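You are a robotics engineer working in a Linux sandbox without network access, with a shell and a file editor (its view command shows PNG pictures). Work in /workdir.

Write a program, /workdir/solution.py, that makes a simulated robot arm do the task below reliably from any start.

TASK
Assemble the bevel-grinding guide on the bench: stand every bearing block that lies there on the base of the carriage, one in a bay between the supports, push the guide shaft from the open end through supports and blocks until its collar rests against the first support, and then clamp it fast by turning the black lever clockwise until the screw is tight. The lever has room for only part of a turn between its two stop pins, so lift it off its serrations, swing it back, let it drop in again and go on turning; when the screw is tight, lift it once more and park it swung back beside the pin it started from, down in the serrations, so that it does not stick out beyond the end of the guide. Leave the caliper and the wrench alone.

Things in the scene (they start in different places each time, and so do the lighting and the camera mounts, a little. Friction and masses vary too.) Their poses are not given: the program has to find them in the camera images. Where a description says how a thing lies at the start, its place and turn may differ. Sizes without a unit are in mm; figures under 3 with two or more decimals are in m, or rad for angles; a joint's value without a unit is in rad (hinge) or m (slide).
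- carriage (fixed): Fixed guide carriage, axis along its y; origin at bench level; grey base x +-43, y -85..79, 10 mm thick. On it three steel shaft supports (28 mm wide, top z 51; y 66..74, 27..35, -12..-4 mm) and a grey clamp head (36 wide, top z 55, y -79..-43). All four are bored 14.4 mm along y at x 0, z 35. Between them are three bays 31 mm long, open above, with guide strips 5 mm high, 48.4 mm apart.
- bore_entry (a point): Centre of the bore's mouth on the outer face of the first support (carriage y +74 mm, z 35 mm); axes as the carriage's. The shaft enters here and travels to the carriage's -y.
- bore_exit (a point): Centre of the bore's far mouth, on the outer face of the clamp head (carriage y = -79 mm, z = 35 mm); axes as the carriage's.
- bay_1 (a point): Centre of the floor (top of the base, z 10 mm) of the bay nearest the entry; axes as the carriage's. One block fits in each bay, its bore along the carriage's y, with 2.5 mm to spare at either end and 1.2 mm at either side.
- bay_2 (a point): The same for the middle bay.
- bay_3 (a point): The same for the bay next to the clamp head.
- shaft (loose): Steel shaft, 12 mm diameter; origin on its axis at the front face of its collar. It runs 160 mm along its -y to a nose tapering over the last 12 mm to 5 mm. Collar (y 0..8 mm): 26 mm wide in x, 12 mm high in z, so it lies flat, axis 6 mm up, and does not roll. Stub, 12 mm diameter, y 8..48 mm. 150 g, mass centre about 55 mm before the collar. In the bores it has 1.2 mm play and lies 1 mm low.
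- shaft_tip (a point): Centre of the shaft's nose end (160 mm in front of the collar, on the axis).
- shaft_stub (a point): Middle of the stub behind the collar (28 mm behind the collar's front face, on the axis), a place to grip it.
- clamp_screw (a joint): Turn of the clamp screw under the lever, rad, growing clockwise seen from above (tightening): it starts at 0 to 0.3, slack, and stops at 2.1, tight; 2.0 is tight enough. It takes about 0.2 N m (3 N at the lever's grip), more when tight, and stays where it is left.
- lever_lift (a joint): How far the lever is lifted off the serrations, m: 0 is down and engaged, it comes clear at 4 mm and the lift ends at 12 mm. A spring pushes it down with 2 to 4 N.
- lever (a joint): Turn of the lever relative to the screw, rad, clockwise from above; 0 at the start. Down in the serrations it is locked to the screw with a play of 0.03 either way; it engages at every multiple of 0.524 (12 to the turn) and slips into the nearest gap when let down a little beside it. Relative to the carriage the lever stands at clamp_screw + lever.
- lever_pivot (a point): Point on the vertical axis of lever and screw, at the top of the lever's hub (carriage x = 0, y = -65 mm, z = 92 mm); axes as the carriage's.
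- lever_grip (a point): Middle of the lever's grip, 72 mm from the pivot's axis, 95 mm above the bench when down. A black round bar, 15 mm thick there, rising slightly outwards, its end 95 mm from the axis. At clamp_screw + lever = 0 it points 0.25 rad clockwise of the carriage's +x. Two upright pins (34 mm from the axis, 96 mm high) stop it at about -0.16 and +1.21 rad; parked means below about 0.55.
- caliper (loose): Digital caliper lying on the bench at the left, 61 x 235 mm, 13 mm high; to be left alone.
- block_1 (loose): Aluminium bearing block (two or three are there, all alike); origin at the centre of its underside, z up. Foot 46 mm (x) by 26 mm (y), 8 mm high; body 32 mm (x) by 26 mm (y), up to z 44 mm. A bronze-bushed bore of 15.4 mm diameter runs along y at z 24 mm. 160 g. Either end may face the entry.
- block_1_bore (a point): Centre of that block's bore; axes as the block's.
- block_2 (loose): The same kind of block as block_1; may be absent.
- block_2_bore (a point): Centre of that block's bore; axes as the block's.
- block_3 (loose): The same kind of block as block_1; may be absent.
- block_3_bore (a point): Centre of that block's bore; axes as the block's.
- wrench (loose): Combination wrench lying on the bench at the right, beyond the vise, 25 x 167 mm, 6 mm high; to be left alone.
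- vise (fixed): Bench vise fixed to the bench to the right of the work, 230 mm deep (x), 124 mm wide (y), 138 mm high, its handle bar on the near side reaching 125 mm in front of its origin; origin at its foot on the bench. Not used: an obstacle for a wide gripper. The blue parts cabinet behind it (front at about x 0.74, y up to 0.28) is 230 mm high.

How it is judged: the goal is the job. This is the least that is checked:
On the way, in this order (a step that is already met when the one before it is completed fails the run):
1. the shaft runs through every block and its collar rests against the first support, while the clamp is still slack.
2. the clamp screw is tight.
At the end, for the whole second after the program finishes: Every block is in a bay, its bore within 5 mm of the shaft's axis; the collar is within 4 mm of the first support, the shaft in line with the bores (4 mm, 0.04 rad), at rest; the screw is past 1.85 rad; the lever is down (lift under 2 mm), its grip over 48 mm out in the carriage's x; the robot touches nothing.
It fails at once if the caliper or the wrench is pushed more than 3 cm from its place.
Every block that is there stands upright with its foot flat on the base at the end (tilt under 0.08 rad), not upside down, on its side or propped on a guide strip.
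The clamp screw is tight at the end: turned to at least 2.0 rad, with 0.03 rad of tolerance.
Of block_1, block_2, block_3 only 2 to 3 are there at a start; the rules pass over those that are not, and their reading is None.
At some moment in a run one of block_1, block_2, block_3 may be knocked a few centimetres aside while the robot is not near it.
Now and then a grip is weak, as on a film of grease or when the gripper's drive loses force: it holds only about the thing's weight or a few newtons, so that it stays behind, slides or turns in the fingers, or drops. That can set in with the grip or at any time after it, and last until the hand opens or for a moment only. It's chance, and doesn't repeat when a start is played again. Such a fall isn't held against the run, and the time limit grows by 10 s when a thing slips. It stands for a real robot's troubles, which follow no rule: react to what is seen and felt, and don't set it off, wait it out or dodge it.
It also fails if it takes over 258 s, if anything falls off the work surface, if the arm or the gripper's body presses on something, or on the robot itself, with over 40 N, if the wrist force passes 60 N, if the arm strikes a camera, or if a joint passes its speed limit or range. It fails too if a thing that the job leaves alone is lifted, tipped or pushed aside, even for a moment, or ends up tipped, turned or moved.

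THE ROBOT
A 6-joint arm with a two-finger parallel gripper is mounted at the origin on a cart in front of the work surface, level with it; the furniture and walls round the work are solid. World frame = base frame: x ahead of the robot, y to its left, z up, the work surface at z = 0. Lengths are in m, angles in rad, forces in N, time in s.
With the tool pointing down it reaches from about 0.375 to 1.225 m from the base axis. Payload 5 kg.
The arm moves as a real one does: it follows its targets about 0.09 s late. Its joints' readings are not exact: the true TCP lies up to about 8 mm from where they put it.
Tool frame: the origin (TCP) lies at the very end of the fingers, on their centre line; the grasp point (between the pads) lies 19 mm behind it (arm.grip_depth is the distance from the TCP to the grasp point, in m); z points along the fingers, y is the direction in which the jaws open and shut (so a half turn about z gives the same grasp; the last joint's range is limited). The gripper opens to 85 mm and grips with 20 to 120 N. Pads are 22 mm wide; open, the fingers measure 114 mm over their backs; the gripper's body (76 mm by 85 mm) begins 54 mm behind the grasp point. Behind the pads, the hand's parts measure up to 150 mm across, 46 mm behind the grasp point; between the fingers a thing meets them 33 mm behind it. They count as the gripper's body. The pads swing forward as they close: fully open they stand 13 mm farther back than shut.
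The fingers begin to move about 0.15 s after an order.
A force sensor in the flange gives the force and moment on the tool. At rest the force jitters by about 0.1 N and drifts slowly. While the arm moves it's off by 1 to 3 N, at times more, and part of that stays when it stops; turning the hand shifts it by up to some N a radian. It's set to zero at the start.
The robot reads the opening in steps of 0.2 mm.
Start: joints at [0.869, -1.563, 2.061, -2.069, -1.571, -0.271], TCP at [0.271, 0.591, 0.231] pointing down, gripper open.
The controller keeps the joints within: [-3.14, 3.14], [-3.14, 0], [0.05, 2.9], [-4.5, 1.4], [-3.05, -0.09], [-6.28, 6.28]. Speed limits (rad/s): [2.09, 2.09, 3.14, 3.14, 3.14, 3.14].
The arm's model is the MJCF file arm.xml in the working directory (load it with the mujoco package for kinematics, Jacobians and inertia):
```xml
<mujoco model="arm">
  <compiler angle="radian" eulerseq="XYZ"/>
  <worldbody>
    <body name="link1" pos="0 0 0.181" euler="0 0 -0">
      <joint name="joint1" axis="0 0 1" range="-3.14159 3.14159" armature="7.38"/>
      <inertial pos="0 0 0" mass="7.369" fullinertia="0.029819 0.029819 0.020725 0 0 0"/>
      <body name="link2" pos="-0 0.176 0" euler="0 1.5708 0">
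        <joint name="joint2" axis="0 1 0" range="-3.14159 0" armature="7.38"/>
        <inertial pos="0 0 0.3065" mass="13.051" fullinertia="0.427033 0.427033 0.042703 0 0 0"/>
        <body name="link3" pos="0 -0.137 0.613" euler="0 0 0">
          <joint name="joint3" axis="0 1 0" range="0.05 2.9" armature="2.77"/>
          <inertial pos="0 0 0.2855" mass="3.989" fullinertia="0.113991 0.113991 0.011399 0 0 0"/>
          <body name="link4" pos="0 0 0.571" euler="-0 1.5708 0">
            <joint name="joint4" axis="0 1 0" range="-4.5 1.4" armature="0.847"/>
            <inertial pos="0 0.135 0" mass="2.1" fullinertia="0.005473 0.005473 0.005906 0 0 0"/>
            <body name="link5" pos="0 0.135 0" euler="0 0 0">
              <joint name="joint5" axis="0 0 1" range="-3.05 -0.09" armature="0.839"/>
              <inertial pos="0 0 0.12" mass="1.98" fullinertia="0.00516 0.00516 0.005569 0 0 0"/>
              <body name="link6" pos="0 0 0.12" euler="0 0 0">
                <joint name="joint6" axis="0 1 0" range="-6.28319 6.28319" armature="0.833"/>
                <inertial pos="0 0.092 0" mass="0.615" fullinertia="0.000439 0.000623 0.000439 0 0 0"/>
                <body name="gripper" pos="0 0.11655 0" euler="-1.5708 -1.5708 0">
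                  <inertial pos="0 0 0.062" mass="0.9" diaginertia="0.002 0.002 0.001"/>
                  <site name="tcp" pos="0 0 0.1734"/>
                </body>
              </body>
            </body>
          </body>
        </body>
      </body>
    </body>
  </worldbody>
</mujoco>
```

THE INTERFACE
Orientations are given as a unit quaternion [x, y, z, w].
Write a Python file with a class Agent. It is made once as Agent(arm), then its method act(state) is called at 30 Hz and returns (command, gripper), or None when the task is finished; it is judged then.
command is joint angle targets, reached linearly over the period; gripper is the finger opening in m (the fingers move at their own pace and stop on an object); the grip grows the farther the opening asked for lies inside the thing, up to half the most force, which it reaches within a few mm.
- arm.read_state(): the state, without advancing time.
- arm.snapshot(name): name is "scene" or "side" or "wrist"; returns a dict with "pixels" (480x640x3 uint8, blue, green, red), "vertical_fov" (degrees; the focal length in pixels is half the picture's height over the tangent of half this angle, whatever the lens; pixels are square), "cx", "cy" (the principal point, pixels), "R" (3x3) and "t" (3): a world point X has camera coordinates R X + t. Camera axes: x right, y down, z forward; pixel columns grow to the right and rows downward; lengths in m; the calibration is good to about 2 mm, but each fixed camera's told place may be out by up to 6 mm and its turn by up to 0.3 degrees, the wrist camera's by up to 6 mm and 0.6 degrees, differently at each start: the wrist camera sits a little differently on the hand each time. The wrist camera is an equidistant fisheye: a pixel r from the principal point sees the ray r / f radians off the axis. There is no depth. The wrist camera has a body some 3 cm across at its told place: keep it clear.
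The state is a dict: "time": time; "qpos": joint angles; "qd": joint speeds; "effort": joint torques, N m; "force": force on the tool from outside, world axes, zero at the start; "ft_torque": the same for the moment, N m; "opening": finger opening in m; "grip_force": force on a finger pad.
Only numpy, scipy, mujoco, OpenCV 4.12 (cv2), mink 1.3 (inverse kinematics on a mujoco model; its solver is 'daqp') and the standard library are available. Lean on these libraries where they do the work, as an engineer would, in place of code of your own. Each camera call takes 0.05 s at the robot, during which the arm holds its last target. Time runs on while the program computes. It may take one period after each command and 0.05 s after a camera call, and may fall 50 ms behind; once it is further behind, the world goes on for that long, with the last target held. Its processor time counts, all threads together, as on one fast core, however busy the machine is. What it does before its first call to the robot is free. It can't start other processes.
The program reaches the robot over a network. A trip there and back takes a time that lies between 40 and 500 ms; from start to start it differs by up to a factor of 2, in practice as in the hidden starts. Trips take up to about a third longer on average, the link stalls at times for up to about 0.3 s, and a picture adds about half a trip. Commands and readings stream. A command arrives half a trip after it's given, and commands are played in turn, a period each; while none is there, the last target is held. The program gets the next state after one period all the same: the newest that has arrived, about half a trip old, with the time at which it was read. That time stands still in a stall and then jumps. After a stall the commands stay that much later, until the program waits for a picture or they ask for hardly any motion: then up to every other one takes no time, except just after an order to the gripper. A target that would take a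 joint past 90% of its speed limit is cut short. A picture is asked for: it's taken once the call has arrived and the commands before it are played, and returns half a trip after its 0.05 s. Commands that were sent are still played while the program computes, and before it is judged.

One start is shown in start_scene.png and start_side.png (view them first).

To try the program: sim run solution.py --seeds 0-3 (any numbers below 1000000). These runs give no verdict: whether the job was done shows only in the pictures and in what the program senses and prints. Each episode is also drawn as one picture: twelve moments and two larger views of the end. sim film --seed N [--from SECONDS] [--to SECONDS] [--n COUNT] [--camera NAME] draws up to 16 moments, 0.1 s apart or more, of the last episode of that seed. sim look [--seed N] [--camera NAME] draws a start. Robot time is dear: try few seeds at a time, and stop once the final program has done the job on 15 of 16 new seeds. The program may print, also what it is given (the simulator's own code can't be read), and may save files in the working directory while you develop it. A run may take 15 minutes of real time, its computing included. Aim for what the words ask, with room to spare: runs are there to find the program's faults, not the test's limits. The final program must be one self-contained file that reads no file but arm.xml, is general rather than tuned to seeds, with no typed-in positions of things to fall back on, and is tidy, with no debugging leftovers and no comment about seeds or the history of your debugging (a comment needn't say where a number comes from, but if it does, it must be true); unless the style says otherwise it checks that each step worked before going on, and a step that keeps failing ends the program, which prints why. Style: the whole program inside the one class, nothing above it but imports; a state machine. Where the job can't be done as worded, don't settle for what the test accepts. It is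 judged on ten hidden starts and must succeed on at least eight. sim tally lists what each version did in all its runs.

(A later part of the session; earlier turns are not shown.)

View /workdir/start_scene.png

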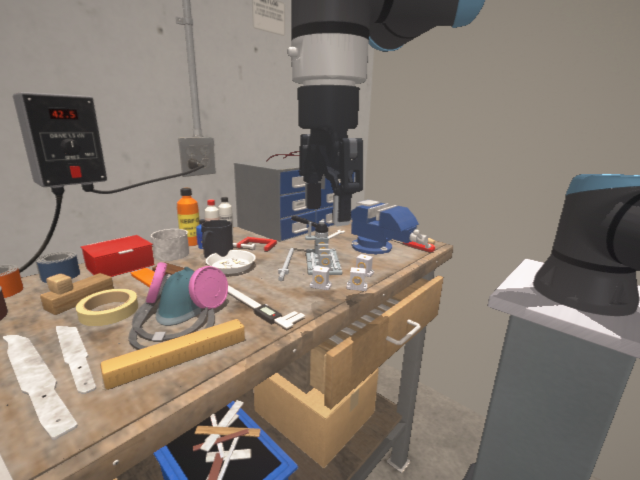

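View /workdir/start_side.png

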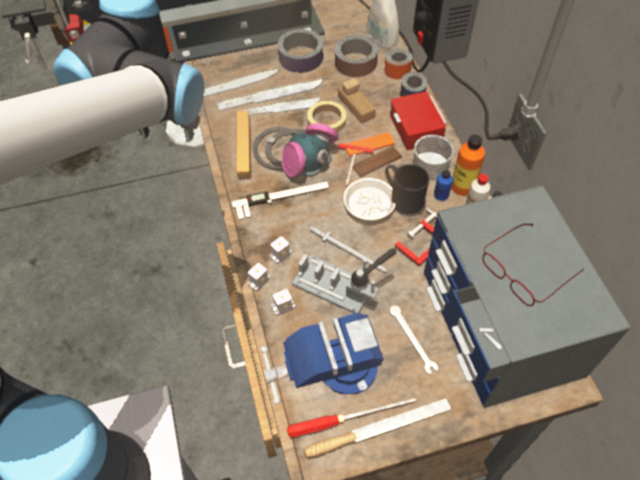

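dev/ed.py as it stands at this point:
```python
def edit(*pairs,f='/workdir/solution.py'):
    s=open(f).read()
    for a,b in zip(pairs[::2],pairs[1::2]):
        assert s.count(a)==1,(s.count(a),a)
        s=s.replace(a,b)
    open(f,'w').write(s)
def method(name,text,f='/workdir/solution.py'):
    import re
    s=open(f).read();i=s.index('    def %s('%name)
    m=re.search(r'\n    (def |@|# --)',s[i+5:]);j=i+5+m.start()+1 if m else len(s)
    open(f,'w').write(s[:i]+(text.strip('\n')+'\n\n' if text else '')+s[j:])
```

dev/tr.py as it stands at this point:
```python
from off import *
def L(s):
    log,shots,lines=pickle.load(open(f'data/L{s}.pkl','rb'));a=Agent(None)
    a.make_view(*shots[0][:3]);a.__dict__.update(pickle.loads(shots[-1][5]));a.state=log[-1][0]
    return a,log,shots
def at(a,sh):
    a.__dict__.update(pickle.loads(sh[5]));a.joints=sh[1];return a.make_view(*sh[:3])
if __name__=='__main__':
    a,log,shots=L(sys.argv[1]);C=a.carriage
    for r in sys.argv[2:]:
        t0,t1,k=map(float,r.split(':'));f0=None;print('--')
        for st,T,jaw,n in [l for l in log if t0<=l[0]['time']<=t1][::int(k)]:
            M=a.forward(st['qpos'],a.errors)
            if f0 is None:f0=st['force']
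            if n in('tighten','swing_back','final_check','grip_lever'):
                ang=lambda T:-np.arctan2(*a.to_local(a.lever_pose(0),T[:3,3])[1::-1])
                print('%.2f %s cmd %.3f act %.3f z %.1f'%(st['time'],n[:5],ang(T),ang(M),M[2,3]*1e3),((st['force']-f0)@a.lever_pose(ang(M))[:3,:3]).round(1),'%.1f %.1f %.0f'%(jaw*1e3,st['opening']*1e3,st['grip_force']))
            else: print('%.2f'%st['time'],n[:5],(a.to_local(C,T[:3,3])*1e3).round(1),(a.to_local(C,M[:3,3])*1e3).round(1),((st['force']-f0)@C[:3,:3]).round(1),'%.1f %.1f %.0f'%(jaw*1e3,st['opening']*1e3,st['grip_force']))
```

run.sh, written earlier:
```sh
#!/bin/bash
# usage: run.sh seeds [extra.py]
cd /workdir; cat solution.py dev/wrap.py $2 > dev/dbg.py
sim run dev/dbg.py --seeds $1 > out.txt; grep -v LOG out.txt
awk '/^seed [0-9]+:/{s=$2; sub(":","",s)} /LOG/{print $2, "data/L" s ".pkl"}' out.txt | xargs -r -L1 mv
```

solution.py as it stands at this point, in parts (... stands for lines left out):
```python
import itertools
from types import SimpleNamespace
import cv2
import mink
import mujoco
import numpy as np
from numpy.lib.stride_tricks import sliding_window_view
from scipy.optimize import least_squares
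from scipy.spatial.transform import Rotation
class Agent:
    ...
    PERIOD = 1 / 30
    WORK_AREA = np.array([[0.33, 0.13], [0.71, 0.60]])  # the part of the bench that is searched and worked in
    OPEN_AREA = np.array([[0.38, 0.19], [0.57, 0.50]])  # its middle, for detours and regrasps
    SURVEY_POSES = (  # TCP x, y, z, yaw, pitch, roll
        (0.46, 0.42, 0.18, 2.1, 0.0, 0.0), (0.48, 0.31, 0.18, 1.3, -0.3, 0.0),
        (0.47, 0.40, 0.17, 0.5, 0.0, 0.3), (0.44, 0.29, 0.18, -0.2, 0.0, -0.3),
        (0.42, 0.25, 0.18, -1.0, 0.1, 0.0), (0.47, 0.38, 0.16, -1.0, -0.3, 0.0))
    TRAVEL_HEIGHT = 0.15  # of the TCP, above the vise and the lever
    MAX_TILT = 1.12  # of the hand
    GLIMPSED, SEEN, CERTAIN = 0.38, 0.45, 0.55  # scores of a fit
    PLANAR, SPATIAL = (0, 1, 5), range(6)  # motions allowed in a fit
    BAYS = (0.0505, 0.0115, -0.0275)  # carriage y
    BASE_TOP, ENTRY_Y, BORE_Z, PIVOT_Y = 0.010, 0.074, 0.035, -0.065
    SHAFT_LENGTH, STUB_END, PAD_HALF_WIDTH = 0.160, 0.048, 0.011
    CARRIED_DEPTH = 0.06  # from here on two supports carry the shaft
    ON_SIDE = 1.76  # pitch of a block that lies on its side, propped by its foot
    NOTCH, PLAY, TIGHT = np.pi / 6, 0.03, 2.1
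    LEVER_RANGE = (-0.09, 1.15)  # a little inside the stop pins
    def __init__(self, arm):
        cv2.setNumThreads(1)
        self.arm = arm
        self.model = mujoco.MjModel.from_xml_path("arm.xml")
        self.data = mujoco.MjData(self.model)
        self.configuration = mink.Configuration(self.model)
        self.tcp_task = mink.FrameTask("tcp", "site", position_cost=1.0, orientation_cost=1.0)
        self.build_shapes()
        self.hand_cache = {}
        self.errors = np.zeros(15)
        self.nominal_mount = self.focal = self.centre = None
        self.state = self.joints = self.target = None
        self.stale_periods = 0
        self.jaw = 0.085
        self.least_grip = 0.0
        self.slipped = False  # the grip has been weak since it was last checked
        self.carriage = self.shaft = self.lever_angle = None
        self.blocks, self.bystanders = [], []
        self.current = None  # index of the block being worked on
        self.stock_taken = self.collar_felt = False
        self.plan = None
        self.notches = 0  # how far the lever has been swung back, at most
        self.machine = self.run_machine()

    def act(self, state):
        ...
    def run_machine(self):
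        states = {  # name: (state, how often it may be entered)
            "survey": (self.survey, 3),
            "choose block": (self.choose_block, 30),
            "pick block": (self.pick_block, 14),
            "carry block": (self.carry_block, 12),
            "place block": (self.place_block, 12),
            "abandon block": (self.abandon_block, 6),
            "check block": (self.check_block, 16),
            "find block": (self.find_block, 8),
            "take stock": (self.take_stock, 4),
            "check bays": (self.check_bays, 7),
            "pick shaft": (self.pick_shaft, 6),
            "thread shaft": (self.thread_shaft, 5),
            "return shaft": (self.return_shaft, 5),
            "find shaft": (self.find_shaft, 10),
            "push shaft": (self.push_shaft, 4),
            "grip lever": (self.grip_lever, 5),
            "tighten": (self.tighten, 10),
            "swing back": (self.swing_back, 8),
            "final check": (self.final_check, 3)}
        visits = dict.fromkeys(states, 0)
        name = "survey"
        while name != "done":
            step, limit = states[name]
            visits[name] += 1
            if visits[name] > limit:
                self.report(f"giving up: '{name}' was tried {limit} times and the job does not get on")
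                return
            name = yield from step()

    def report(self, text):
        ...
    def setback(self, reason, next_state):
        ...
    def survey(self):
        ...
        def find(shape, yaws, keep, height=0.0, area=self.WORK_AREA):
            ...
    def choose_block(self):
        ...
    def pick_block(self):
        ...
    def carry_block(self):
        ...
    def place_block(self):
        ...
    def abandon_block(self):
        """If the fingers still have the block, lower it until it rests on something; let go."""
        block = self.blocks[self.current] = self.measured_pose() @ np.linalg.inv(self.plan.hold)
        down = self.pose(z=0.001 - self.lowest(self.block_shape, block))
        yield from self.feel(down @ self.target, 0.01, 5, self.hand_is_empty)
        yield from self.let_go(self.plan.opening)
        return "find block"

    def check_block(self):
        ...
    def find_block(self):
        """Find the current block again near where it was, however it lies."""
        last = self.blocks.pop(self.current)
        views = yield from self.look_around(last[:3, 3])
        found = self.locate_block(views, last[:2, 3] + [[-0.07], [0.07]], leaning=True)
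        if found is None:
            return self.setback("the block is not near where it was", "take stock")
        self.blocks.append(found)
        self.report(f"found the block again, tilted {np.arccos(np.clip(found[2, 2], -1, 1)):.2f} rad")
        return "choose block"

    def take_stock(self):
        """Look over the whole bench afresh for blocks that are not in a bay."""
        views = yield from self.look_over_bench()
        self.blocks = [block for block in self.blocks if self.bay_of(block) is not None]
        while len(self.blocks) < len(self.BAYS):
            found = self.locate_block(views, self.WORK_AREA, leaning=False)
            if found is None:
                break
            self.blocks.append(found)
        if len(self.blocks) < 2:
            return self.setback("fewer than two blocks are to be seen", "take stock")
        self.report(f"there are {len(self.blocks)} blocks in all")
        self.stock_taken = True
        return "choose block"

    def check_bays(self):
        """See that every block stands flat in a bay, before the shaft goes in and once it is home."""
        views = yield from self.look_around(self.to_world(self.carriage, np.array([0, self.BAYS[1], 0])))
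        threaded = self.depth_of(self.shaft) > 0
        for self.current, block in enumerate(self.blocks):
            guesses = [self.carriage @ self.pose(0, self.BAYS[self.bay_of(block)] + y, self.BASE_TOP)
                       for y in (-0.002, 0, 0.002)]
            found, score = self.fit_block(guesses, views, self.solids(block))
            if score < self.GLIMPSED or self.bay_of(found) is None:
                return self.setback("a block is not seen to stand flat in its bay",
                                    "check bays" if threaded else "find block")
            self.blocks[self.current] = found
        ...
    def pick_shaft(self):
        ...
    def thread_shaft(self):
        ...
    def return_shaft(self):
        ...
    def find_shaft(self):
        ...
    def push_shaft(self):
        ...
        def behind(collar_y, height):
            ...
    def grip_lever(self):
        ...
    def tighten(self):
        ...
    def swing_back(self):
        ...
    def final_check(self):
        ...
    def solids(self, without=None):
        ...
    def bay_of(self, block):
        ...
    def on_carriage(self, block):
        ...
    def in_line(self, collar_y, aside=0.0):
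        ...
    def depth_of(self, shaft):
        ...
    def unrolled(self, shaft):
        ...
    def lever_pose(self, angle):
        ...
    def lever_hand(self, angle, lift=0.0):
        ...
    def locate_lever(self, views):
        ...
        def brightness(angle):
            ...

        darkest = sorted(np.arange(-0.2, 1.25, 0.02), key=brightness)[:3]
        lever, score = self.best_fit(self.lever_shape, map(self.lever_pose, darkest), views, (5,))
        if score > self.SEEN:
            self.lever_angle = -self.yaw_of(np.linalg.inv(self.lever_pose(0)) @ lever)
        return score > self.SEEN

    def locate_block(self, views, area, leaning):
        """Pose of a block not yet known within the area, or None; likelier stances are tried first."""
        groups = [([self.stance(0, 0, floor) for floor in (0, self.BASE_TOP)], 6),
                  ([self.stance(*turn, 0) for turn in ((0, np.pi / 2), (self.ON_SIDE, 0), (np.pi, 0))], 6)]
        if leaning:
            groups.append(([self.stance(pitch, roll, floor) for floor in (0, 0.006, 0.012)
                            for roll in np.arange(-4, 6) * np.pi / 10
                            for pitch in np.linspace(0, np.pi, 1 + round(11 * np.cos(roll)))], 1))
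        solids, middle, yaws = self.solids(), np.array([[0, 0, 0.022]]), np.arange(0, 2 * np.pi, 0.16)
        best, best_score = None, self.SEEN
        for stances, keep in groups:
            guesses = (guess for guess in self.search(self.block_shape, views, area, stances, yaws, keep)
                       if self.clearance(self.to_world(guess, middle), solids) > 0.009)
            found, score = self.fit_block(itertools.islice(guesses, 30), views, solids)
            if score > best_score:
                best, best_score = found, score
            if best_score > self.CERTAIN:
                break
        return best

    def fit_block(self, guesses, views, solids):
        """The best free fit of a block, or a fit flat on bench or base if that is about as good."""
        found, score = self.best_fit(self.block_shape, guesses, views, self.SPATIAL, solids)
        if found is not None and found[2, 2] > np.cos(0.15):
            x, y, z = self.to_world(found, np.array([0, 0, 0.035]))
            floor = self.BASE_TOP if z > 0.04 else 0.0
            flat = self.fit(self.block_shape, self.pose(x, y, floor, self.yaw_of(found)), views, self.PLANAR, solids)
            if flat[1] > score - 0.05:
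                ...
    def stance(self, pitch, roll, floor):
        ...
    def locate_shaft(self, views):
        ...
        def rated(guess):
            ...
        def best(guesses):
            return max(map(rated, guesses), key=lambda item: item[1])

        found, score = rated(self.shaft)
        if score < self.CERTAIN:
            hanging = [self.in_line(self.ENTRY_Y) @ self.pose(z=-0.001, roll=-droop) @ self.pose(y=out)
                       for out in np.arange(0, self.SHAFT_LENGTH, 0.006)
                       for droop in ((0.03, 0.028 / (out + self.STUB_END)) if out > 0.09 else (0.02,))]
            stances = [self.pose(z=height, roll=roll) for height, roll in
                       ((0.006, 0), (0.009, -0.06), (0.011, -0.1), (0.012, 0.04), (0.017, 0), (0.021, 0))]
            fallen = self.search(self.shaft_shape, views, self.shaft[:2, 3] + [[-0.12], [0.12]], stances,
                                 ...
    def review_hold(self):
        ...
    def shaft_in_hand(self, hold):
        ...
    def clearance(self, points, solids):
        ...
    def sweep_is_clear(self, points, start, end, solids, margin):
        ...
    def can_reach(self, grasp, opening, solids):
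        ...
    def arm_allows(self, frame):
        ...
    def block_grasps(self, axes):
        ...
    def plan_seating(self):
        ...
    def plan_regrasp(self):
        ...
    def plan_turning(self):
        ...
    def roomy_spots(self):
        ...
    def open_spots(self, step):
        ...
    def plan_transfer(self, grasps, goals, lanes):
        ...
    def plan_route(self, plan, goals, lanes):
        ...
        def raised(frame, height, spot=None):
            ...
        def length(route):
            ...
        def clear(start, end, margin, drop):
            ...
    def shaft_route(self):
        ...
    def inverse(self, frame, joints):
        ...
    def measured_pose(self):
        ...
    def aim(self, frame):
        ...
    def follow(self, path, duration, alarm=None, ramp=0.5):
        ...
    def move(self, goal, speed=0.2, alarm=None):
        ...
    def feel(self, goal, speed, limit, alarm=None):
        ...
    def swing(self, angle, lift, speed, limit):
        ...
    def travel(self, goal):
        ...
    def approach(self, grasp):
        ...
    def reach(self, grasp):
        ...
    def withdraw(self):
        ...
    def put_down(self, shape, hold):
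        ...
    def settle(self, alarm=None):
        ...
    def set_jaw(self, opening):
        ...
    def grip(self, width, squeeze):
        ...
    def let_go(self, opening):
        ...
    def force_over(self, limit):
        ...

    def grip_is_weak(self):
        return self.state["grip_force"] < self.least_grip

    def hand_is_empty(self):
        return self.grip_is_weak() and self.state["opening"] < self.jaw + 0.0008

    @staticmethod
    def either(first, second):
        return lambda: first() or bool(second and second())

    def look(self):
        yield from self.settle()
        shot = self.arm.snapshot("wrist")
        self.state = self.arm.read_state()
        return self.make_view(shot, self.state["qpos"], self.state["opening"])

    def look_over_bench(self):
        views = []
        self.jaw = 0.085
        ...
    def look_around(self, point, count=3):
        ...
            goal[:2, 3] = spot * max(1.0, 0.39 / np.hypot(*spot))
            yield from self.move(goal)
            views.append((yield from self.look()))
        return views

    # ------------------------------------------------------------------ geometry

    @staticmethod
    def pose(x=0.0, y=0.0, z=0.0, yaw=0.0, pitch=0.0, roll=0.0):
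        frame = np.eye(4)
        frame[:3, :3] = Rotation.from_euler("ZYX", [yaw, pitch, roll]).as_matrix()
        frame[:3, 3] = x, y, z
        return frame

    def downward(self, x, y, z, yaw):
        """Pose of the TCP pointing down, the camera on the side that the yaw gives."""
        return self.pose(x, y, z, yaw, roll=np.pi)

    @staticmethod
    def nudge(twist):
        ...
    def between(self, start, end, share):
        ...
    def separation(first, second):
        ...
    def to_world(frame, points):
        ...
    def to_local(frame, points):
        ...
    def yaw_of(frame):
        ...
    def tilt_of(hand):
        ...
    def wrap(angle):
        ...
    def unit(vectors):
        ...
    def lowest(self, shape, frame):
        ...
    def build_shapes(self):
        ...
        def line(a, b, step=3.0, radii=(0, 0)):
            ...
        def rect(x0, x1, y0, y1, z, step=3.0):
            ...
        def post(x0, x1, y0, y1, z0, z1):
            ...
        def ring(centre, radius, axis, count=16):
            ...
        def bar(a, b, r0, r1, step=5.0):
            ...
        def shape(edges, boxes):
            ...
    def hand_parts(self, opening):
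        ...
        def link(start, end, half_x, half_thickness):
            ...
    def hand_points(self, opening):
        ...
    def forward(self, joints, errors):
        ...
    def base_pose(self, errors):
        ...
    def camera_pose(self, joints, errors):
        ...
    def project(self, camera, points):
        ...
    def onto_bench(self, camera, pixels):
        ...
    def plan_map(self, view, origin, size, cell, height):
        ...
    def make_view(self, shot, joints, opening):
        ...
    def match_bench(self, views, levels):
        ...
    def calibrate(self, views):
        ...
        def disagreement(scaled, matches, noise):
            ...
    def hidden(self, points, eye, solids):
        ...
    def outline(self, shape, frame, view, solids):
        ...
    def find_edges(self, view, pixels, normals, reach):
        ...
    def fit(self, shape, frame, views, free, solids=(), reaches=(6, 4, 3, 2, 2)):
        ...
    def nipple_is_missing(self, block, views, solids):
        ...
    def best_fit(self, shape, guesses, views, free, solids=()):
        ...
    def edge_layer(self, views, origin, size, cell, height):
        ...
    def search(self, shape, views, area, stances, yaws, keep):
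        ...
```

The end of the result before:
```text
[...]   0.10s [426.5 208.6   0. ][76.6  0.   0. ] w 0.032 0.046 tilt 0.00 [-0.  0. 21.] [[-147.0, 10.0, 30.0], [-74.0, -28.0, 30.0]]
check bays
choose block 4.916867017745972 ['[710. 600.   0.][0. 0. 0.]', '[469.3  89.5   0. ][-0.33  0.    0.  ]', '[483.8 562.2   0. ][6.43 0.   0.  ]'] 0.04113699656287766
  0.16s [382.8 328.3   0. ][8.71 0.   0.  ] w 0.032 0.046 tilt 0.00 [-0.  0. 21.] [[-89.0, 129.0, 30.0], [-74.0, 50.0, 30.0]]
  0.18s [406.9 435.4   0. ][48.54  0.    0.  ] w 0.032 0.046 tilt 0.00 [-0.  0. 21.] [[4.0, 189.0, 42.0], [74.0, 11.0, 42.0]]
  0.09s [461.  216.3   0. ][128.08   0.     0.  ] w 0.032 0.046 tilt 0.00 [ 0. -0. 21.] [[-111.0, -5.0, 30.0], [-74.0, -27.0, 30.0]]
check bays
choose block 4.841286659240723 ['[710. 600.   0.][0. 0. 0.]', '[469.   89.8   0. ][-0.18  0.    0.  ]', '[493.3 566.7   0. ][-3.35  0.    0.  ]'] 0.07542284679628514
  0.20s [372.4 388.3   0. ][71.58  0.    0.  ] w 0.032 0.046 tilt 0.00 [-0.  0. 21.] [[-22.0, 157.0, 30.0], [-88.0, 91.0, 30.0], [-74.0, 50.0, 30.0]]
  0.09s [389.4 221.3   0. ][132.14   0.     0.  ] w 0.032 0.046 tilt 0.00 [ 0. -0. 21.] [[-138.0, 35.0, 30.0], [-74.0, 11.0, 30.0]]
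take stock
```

```bash
cd /workdir/dev; python3 - <<'E'
from ed import *
method('take_stock','''
    def take_stock(self):
        """Look over the whole bench afresh, so that no block is overlooked or believed in wrongly."""
        views = yield from self.look_over_bench()
        fits = [self.fit_block([block], views, self.solids(block)) for block in self.blocks
                if self.bay_of(block) is None]
        self.blocks = ([block for block in self.blocks if self.bay_of(block) is not None]
                       + [block for block, score in fits if score > self.SEEN])
        while len(self.blocks) < len(self.BAYS):
            found = self.locate_block(views, self.WORK_AREA, leaning=False)
            if found is None:
                break
            self.blocks.append(found)
        if self.lost and len(self.blocks) < len(self.BAYS):
            found = self.locate_block(views, self.lost.pop(), leaning=True)
            self.blocks += [] if found is None else [found]
        if len(self.blocks) < 2:
            return self.setback("fewer than two blocks are to be seen", "take stock")
        self.report(f"{len(self.blocks)} blocks are to be seen in all")
        self.stock_taken = True
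        return "choose block"
''')
edit('''        found = self.locate_block(views, last[:2, 3] + [[-0.07], [0.07]], leaning=True)
        if found is None:
''','''        nearby = last[:2, 3] + [[-0.07], [0.07]]
        found = self.locate_block(views, nearby, leaning=True)
        if found is None:
            self.lost.append(nearby)
''',
"        self.current = None","        self.lost = []  # areas in which a block went missing\n        self.current = None")
s=open('inj.py').read()
s=s[:s.index('SCEN={')]+'''SCEN={(497,341):[('place_block','abs(p[0])<43',10,3),('thread_shaft','p[1]>140',8,6),('swing_back','p[2]>84',8,4)],
 (504,339):[('place_block','abs(p[0])<58',10,3),('place_block','abs(p[0])<22 and s.blocks[s.current][2,2]>.99',10,3),('thread_shaft','p[1]>110',8,6)],
 (537,298):[('place_block','abs(p[0])<41 and p[1]<0',10,3),('thread_shaft','d()>3',8,6)]}
'''
open('inj.py','w').write(s)
E
cd ..; time bash dev/run.sh 0,1,4 dev/inj.py
```

```text
seed 0: ran (89.98 s, 9.86 s of it while the program computed)
  peaks (forces smoothed over 0.04 s; joint_speed as a share of its limit): {'wrist_N': 31.14, 'joint_speed': 0.79}
  printed:
       9.2 s  found the carriage, the shaft and 2 blocks
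      19.5 s  [inject] ('place_block', 'abs(p[0])<43', 10, 3)
      19.8 s  [dev] grip dip in place_block
      20.2 s  the block slipped or stuck on its way into the bay
      25.3 s  found the block again, tilted 3.10 rad
      41.3 s  a block stands in bay 2
      41.3 s  no room to grasp any of the loose blocks
      52.7 s  fewer than two blocks are to be seen
      64.2 s  fewer than two blocks are to be seen
      76.0 s  fewer than two blocks are to be seen
      87.6 s  fewer than two blocks are to be seen
      87.6 s  giving up: 'take stock' was tried 4 times and the job does not get on
seed 1: ran (153.55 s, 9.43 s of it while the program computed)
  peaks (forces smoothed over 0.04 s; joint_speed as a share of its limit): {'wrist_N': 15.49, 'joint_speed': 0.78}
  printed:
       8.9 s  found the carriage, the shaft and 2 blocks
      18.4 s  [inject] ('place_block', 'abs(p[0])<58', 10, 3)
      18.6 s  [dev] grip dip in place_block
      19.0 s  the block slipped or stuck on its way into the bay
      23.4 s  found the block again, tilted 0.25 rad
      38.4 s  [inject] ('place_block', 'abs(p[0])<22 and s.blocks[s.current][2,2]>.99', 10, 3)
      40.5 s  a block stands in bay 1
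      53.7 s  a block stands in bay 2
      63.4 s  2 blocks are to be seen in all
      74.4 s  [inject] ('thread_shaft', 'p[1]>110', 8, 6)
      74.8 s  [dev] grip dip in thread_shaft
      75.1 s  the shaft slipped or met something on its way
     111.3 s  the shaft is home
     123.5 s  the lever is at the far pin
     135.2 s  the screw is tight with the lever at 1.11 rad
     143.9 s  the screw is tight with the lever at 0.06 rad
     152.1 s  done: the lever is parked at 0.00 rad, lift -0.5 mm
seed 4: ran (100.94 s, 7.27 s of it while the program computed)
  peaks (forces smoothed over 0.04 s; joint_speed as a share of its limit): {'wrist_N': 22.28, 'joint_speed': 0.79}
  printed:
       9.0 s  found the carriage, the shaft and 3 blocks
      25.2 s  a block stands in bay 1
      41.0 s  a block stands in bay 2
      49.4 s  [inject] ('place_block', 'abs(p[0])<41 and p[1]<0', 10, 3)
      49.7 s  [dev] grip dip in place_block
      50.1 s  the block slipped or stuck on its way into the bay
      54.7 s  found the block again, tilted 3.04 rad
      55.3 s  no room to grasp any of the loose blocks
      66.1 s  3 blocks are to be seen in all
      66.2 s  no room to grasp any of the loose blocks
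      77.2 s  3 blocks are to be seen in all
      77.3 s  no room to grasp any of the loose blocks
      88.2 s  3 blocks are to be seen in all
      88.3 s  no room to grasp any of the loose blocks
      98.7 s  3 blocks are to be seen in all
      98.8 s  no room to grasp any of the loose blocks
      98.8 s  giving up: 'take stock' was tried 4 times and the job does not get on
seed 0 drawn, picture: /workdir/pics/film_31_0.png
seed 1 drawn, picture: /workdir/pics/film_31_1.png
seed 4 drawn, picture: /workdir/pics/film_31_4.png
3 run

real	5m38.077s
user	0m0.068s
sys	0m0.028s
```

```bash
cd /workdir; cp data/L0.pkl data/L0b.pkl; cp data/L4.pkl data/L4b.pkl; cp data/L1.pkl data/L1b.pkl; python3 dev/tr.py 0 19.6:21.3:3; cat > dev/t10.py <<'E'
from tr import *
rows=[]
for n in ('0b','4b'):
    a,log,shots=L(n);i=[k for k,s in enumerate(shots) if s[4]=='find_block'][0];V=[at(a,s) for s in shots[i-1:i+3]];at(a,shots[i+3]);b=a.blocks[-1];print(ps(np.linalg.inv(a.carriage)@b),a.fit(a.block_shape,b,V[1:],a.SPATIAL,a.solids(b))[1])
    rows.append(np.hstack([draw(a,v,[(a.block_shape,b)],3,(b[:3,3]-[0,0,.02],(480,480))) for v in V]))
cv2.imwrite('m.png',np.vstack(rows))
E
python3 dev/t10.py
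```

View /workdir/m.png

```text
--
19.60 place [-40.5  50.5  51. ] [-46.3  50.5  50.9] [0. 0. 0.] 29.0 30.8 60
19.71 place [-37.5  50.5  51. ] [-43.1  50.5  50.9] [-1.3  0.1  0.8] 29.0 30.8 60
19.81 place [-41.1  50.5  50.9] [-40.1  50.5  50.9] [-1.  -0.3  1.6] 29.0 33.6 0
19.91 place [-41.1  50.5  50.9] [-38.4  50.3  51.1] [-0.2 -0.4  2.1] 29.0 33.8 0
20.00 place [-41.1  50.5  50.9] [-40.7  50.5  50.8] [-0.9  0.2  1.6] 29.0 33.8 0
20.26 aband [-41.1  50.5  50.8] [-40.9  50.4  51.1] [-2.4  0.9  8.9] 29.0 30.1 51
20.35 aband [-41.1  50.5  50. ] [-40.9  50.4  51.1] [-2.6  0.9  9. ] 29.0 30.1 51
20.46 aband [-40.8  50.4  51. ] [-40.8  50.4  51. ] [-6.1  1.5 18.6] 29.0 30.1 52
20.54 aband [-40.8  50.4  51. ] [-40.4  50.2  50.8] [-11.2   2.2  35.2] 46.0 30.1 54
20.65 aband [-40.8  50.4  51. ] [-40.4  50.2  51.2] [-0.5  0.2  6.2] 46.0 30.1 51
20.76 aband [-40.8  50.4  51. ] [-40.7  50.3  51.1] [-0.2 -0.2  1.8] 46.0 35.9 0
20.86 aband [-40.8  50.4  51. ] [-40.8  50.4  51. ] [-0.3 -0.2  2.2] 46.0 45.9 0
20.96 aband [-40.8  50.4  53.2] [-40.8  50.4  51. ] [-0.1 -0.   2.1] 46.0 45.9 0
21.05 aband [-40.8  50.4  62. ] [-40.9  50.4  51.2] [-0.5  0.2  1.6] 46.0 45.9 0
21.15 aband [-40.8  50.4  78.6] [-41.   50.5  54.2] [ 0.1 -0.1  0.9] 46.0 45.9 0
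21.25 aband [-40.8  50.4 100.5] [-41.1  50.5  63.7] [ 0.3 -1.   0.7] 46.0 45.9 0
[-54.4  50.1  45.1][179.22   2.28 179.24] 0.5541224259386891
[-59.6 -27.1  47.7][-179.88    5.69  179.79] 0.6056773879690558
```

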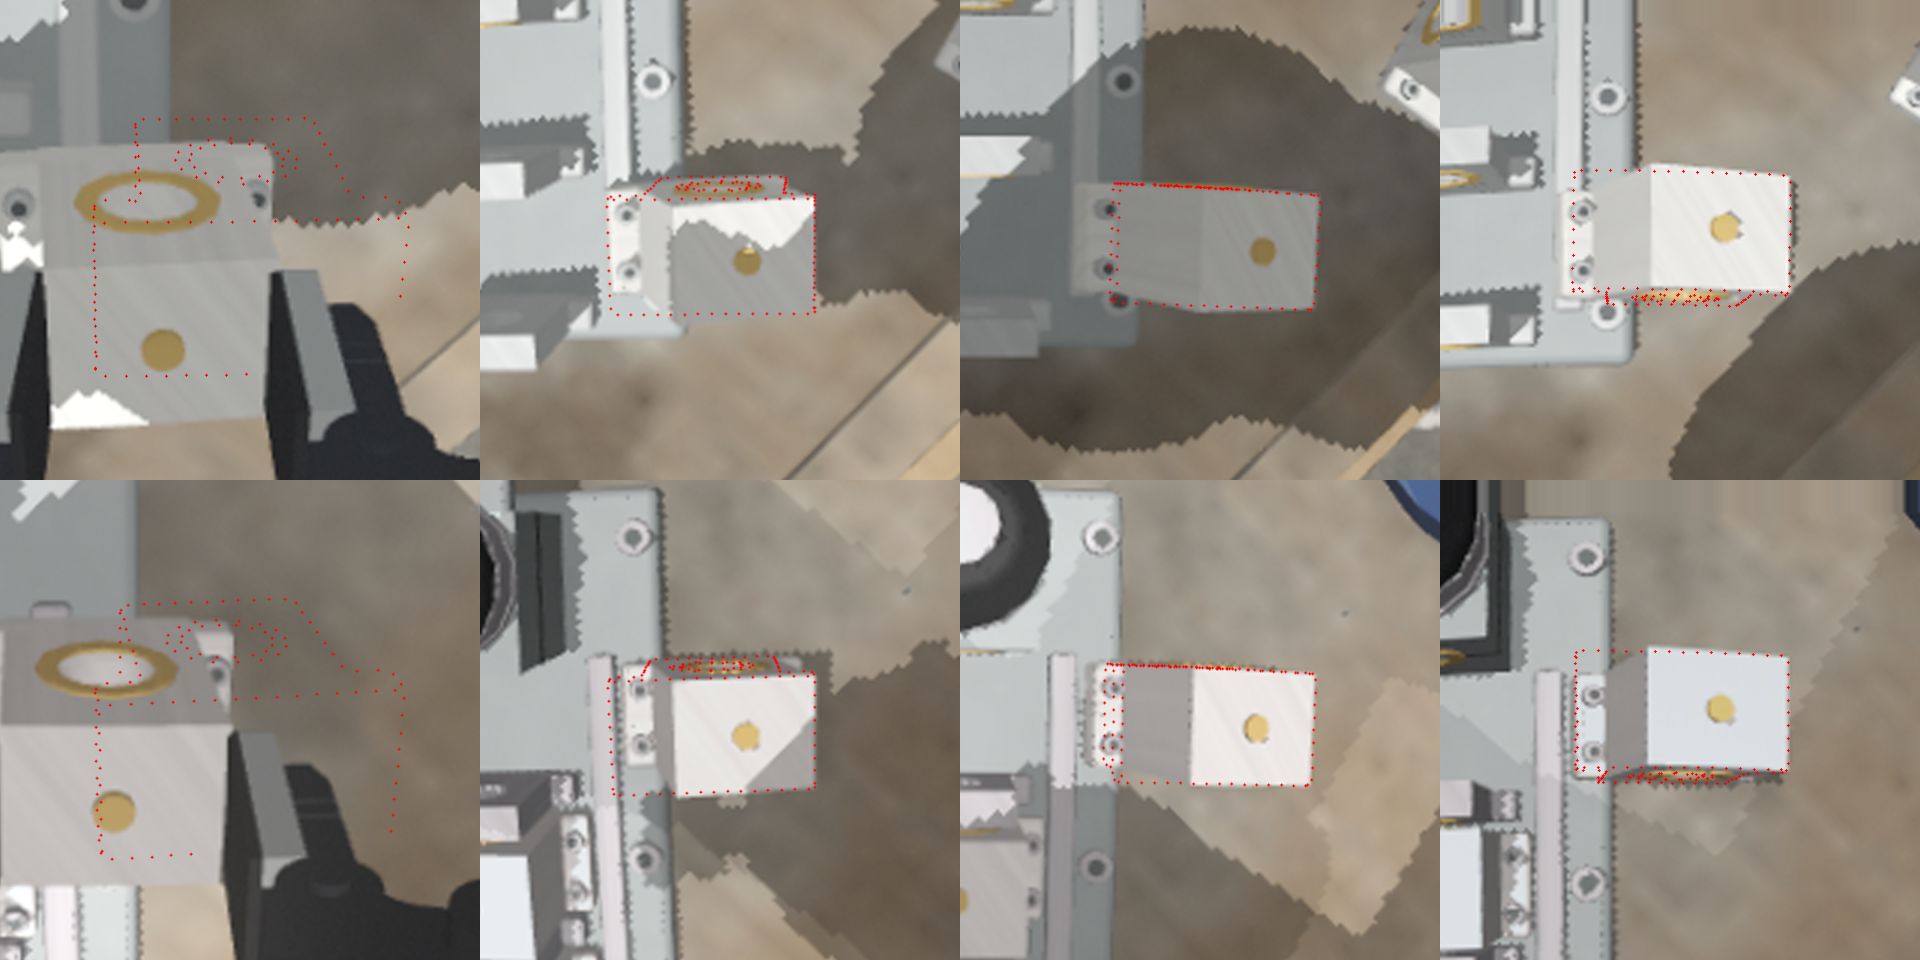

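```bash
cd /workdir/dev; python3 - <<'E'
from ed import *
method('locate_block','''
    def locate_block(self, views, area, leaning):
        """Pose of a block not yet known within the area, or None.

        Unless it plainly stands upright, it is also sought toppled and, if asked, leaning on something.
        """
        solids, middle, yaws = self.solids(), np.array([[0, 0, 0.022]]), np.arange(0, 2 * np.pi, 0.16)

        def best_of(stances, keep):
            guesses = (guess for guess in self.search(self.block_shape, views, area, stances, yaws, keep)
                       if self.clearance(self.to_world(guess, middle), solids) > 0.009)
            return self.fit_block(itertools.islice(guesses, 30), views, solids)

        fits = [best_of([self.stance(0, 0, floor) for floor in (0, self.BASE_TOP)], 6)]
        if fits[0][1] < self.CERTAIN:
            fits.append(best_of([self.stance(0, np.pi / 2, 0), self.stance(self.ON_SIDE, 0, 0)], 6))
            if leaning:
                fits.append(best_of([self.stance(pitch, roll, floor) for floor in (0, 0.005, 0.01, 0.015)
                                     for roll in np.arange(-4, 6) * np.pi / 10
                                     for pitch in np.linspace(0, 2.0, 1 + round(9 * np.cos(roll)))], 1))
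        found, score = max(fits, key=lambda item: item[1])
        return found if score > self.SEEN else None
''')
method('take_stock','''
    def take_stock(self):
        """Look over the whole bench afresh, so that no block is overlooked or believed in wrongly."""
        views = yield from self.look_over_bench()
        doubtful = self.lost + [block for block in self.blocks if self.bay_of(block) is None]
        self.blocks, self.lost = [block for block in self.blocks if self.bay_of(block) is not None], []
        while len(self.blocks) < len(self.BAYS):
            nearby = bool(doubtful)
            found = self.locate_block(views, self.around(doubtful.pop(), 0.07) if nearby else self.WORK_AREA, nearby)
            if found is not None:
                self.blocks.append(found)
            elif not nearby:
                break
        if len(self.blocks) < 2:
            return self.setback("fewer than two blocks are to be seen", "take stock")
        self.report(f"{len(self.blocks)} blocks are to be seen in all")
        self.stock_taken = True
        return "choose block"
''')
edit('''        nearby = last[:2, 3] + [[-0.07], [0.07]]
        found = self.locate_block(views, nearby, leaning=True)''','''        found = self.locate_block(views, self.around(last, 0.07), leaning=True)''',
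"self.lost.append(nearby)","self.lost.append(last)","# areas in which a block went missing","# last poses of blocks that went missing",
"self.shaft[:2, 3] + [[-0.12], [0.12]]","self.around(self.shaft, 0.12)",
'''    @staticmethod
    def yaw_of''','''    @staticmethod
    def around(frame, reach):
        """The corners of a square area about the pose."""
        return frame[:2, 3] + [[-reach], [reach]]

    @staticmethod
    def yaw_of''',
"self.feel(down @ self.target, 0.01, 5,","self.feel(down @ self.target, 0.007, 4,")
E
cd ..; cat > dev/t10.py <<'E'
from tr import *
for n in ('0b','4b','1b','3a','2a'):
    a,log,shots=L(n);i=[k for k,s in enumerate(shots) if s[4]=='find_block'][0];V=[at(a,s) for s in shots[i:i+3]];Ci=np.linalg.inv(a.carriage)
    F=a.fit_block
    def fb(*k):
        r=F(*k);print('     ',r[0] is not None and ps(Ci@r[0]),round(r[1],2));return r
    a.fit_block=fb;b=a.blocks.pop(a.current);t=time.time();r=a.locate_block(V,a.around(b,.07),True);print(n,ps(Ci@r),round(time.time()-t,1))
    S=[s for s in shots if s[4]=='take_stock'][:6]
    if S: print(' survey views',ps(Ci@a.locate_block([a.make_view(*s[:3]) for s in S],a.around(b,.07),True)))
    a.blocks.append(r);a.state=log[0][0];print(planall(a))
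E
OMP_NUM_THREADS=1 python3 dev/t10.py
```

```text
      [-128.6   -4.6    0. ][60.26  0.    0.  ] 0.68
0b [-128.6   -4.6    0. ][60.26  0.    0.  ] 0.7
      [-57.5 -15.9  -5.3][-90.46   3.44  -7.82] 0.12
      [-146.3   42.1   21.1][-90.81  81.85 127.64] 0.17
      [-167.2   27.7   14.2][  86.79   58.17 -135.7 ] 0.34
Traceback (most recent call last):
  File "/workdir/dev/t10.py", line 9, in <module>
    if S: print(' survey views',ps(Ci@a.locate_block([a.make_view(*s[:3]) for s in S],a.around(b,.07),True)))
                                   ~~^~~~~~~~~~~~~~~~~~~~~~~~~~~~~~~~~~~~~~~~~~~~~~~~~~~~~~~~~~~~~~~~~~~~~~
ValueError: matmul: Input operand 1 does not have enough dimensions (has 0, gufunc core with signature (n?,k),(k,m?)->(n?,m?) requires 1)
```

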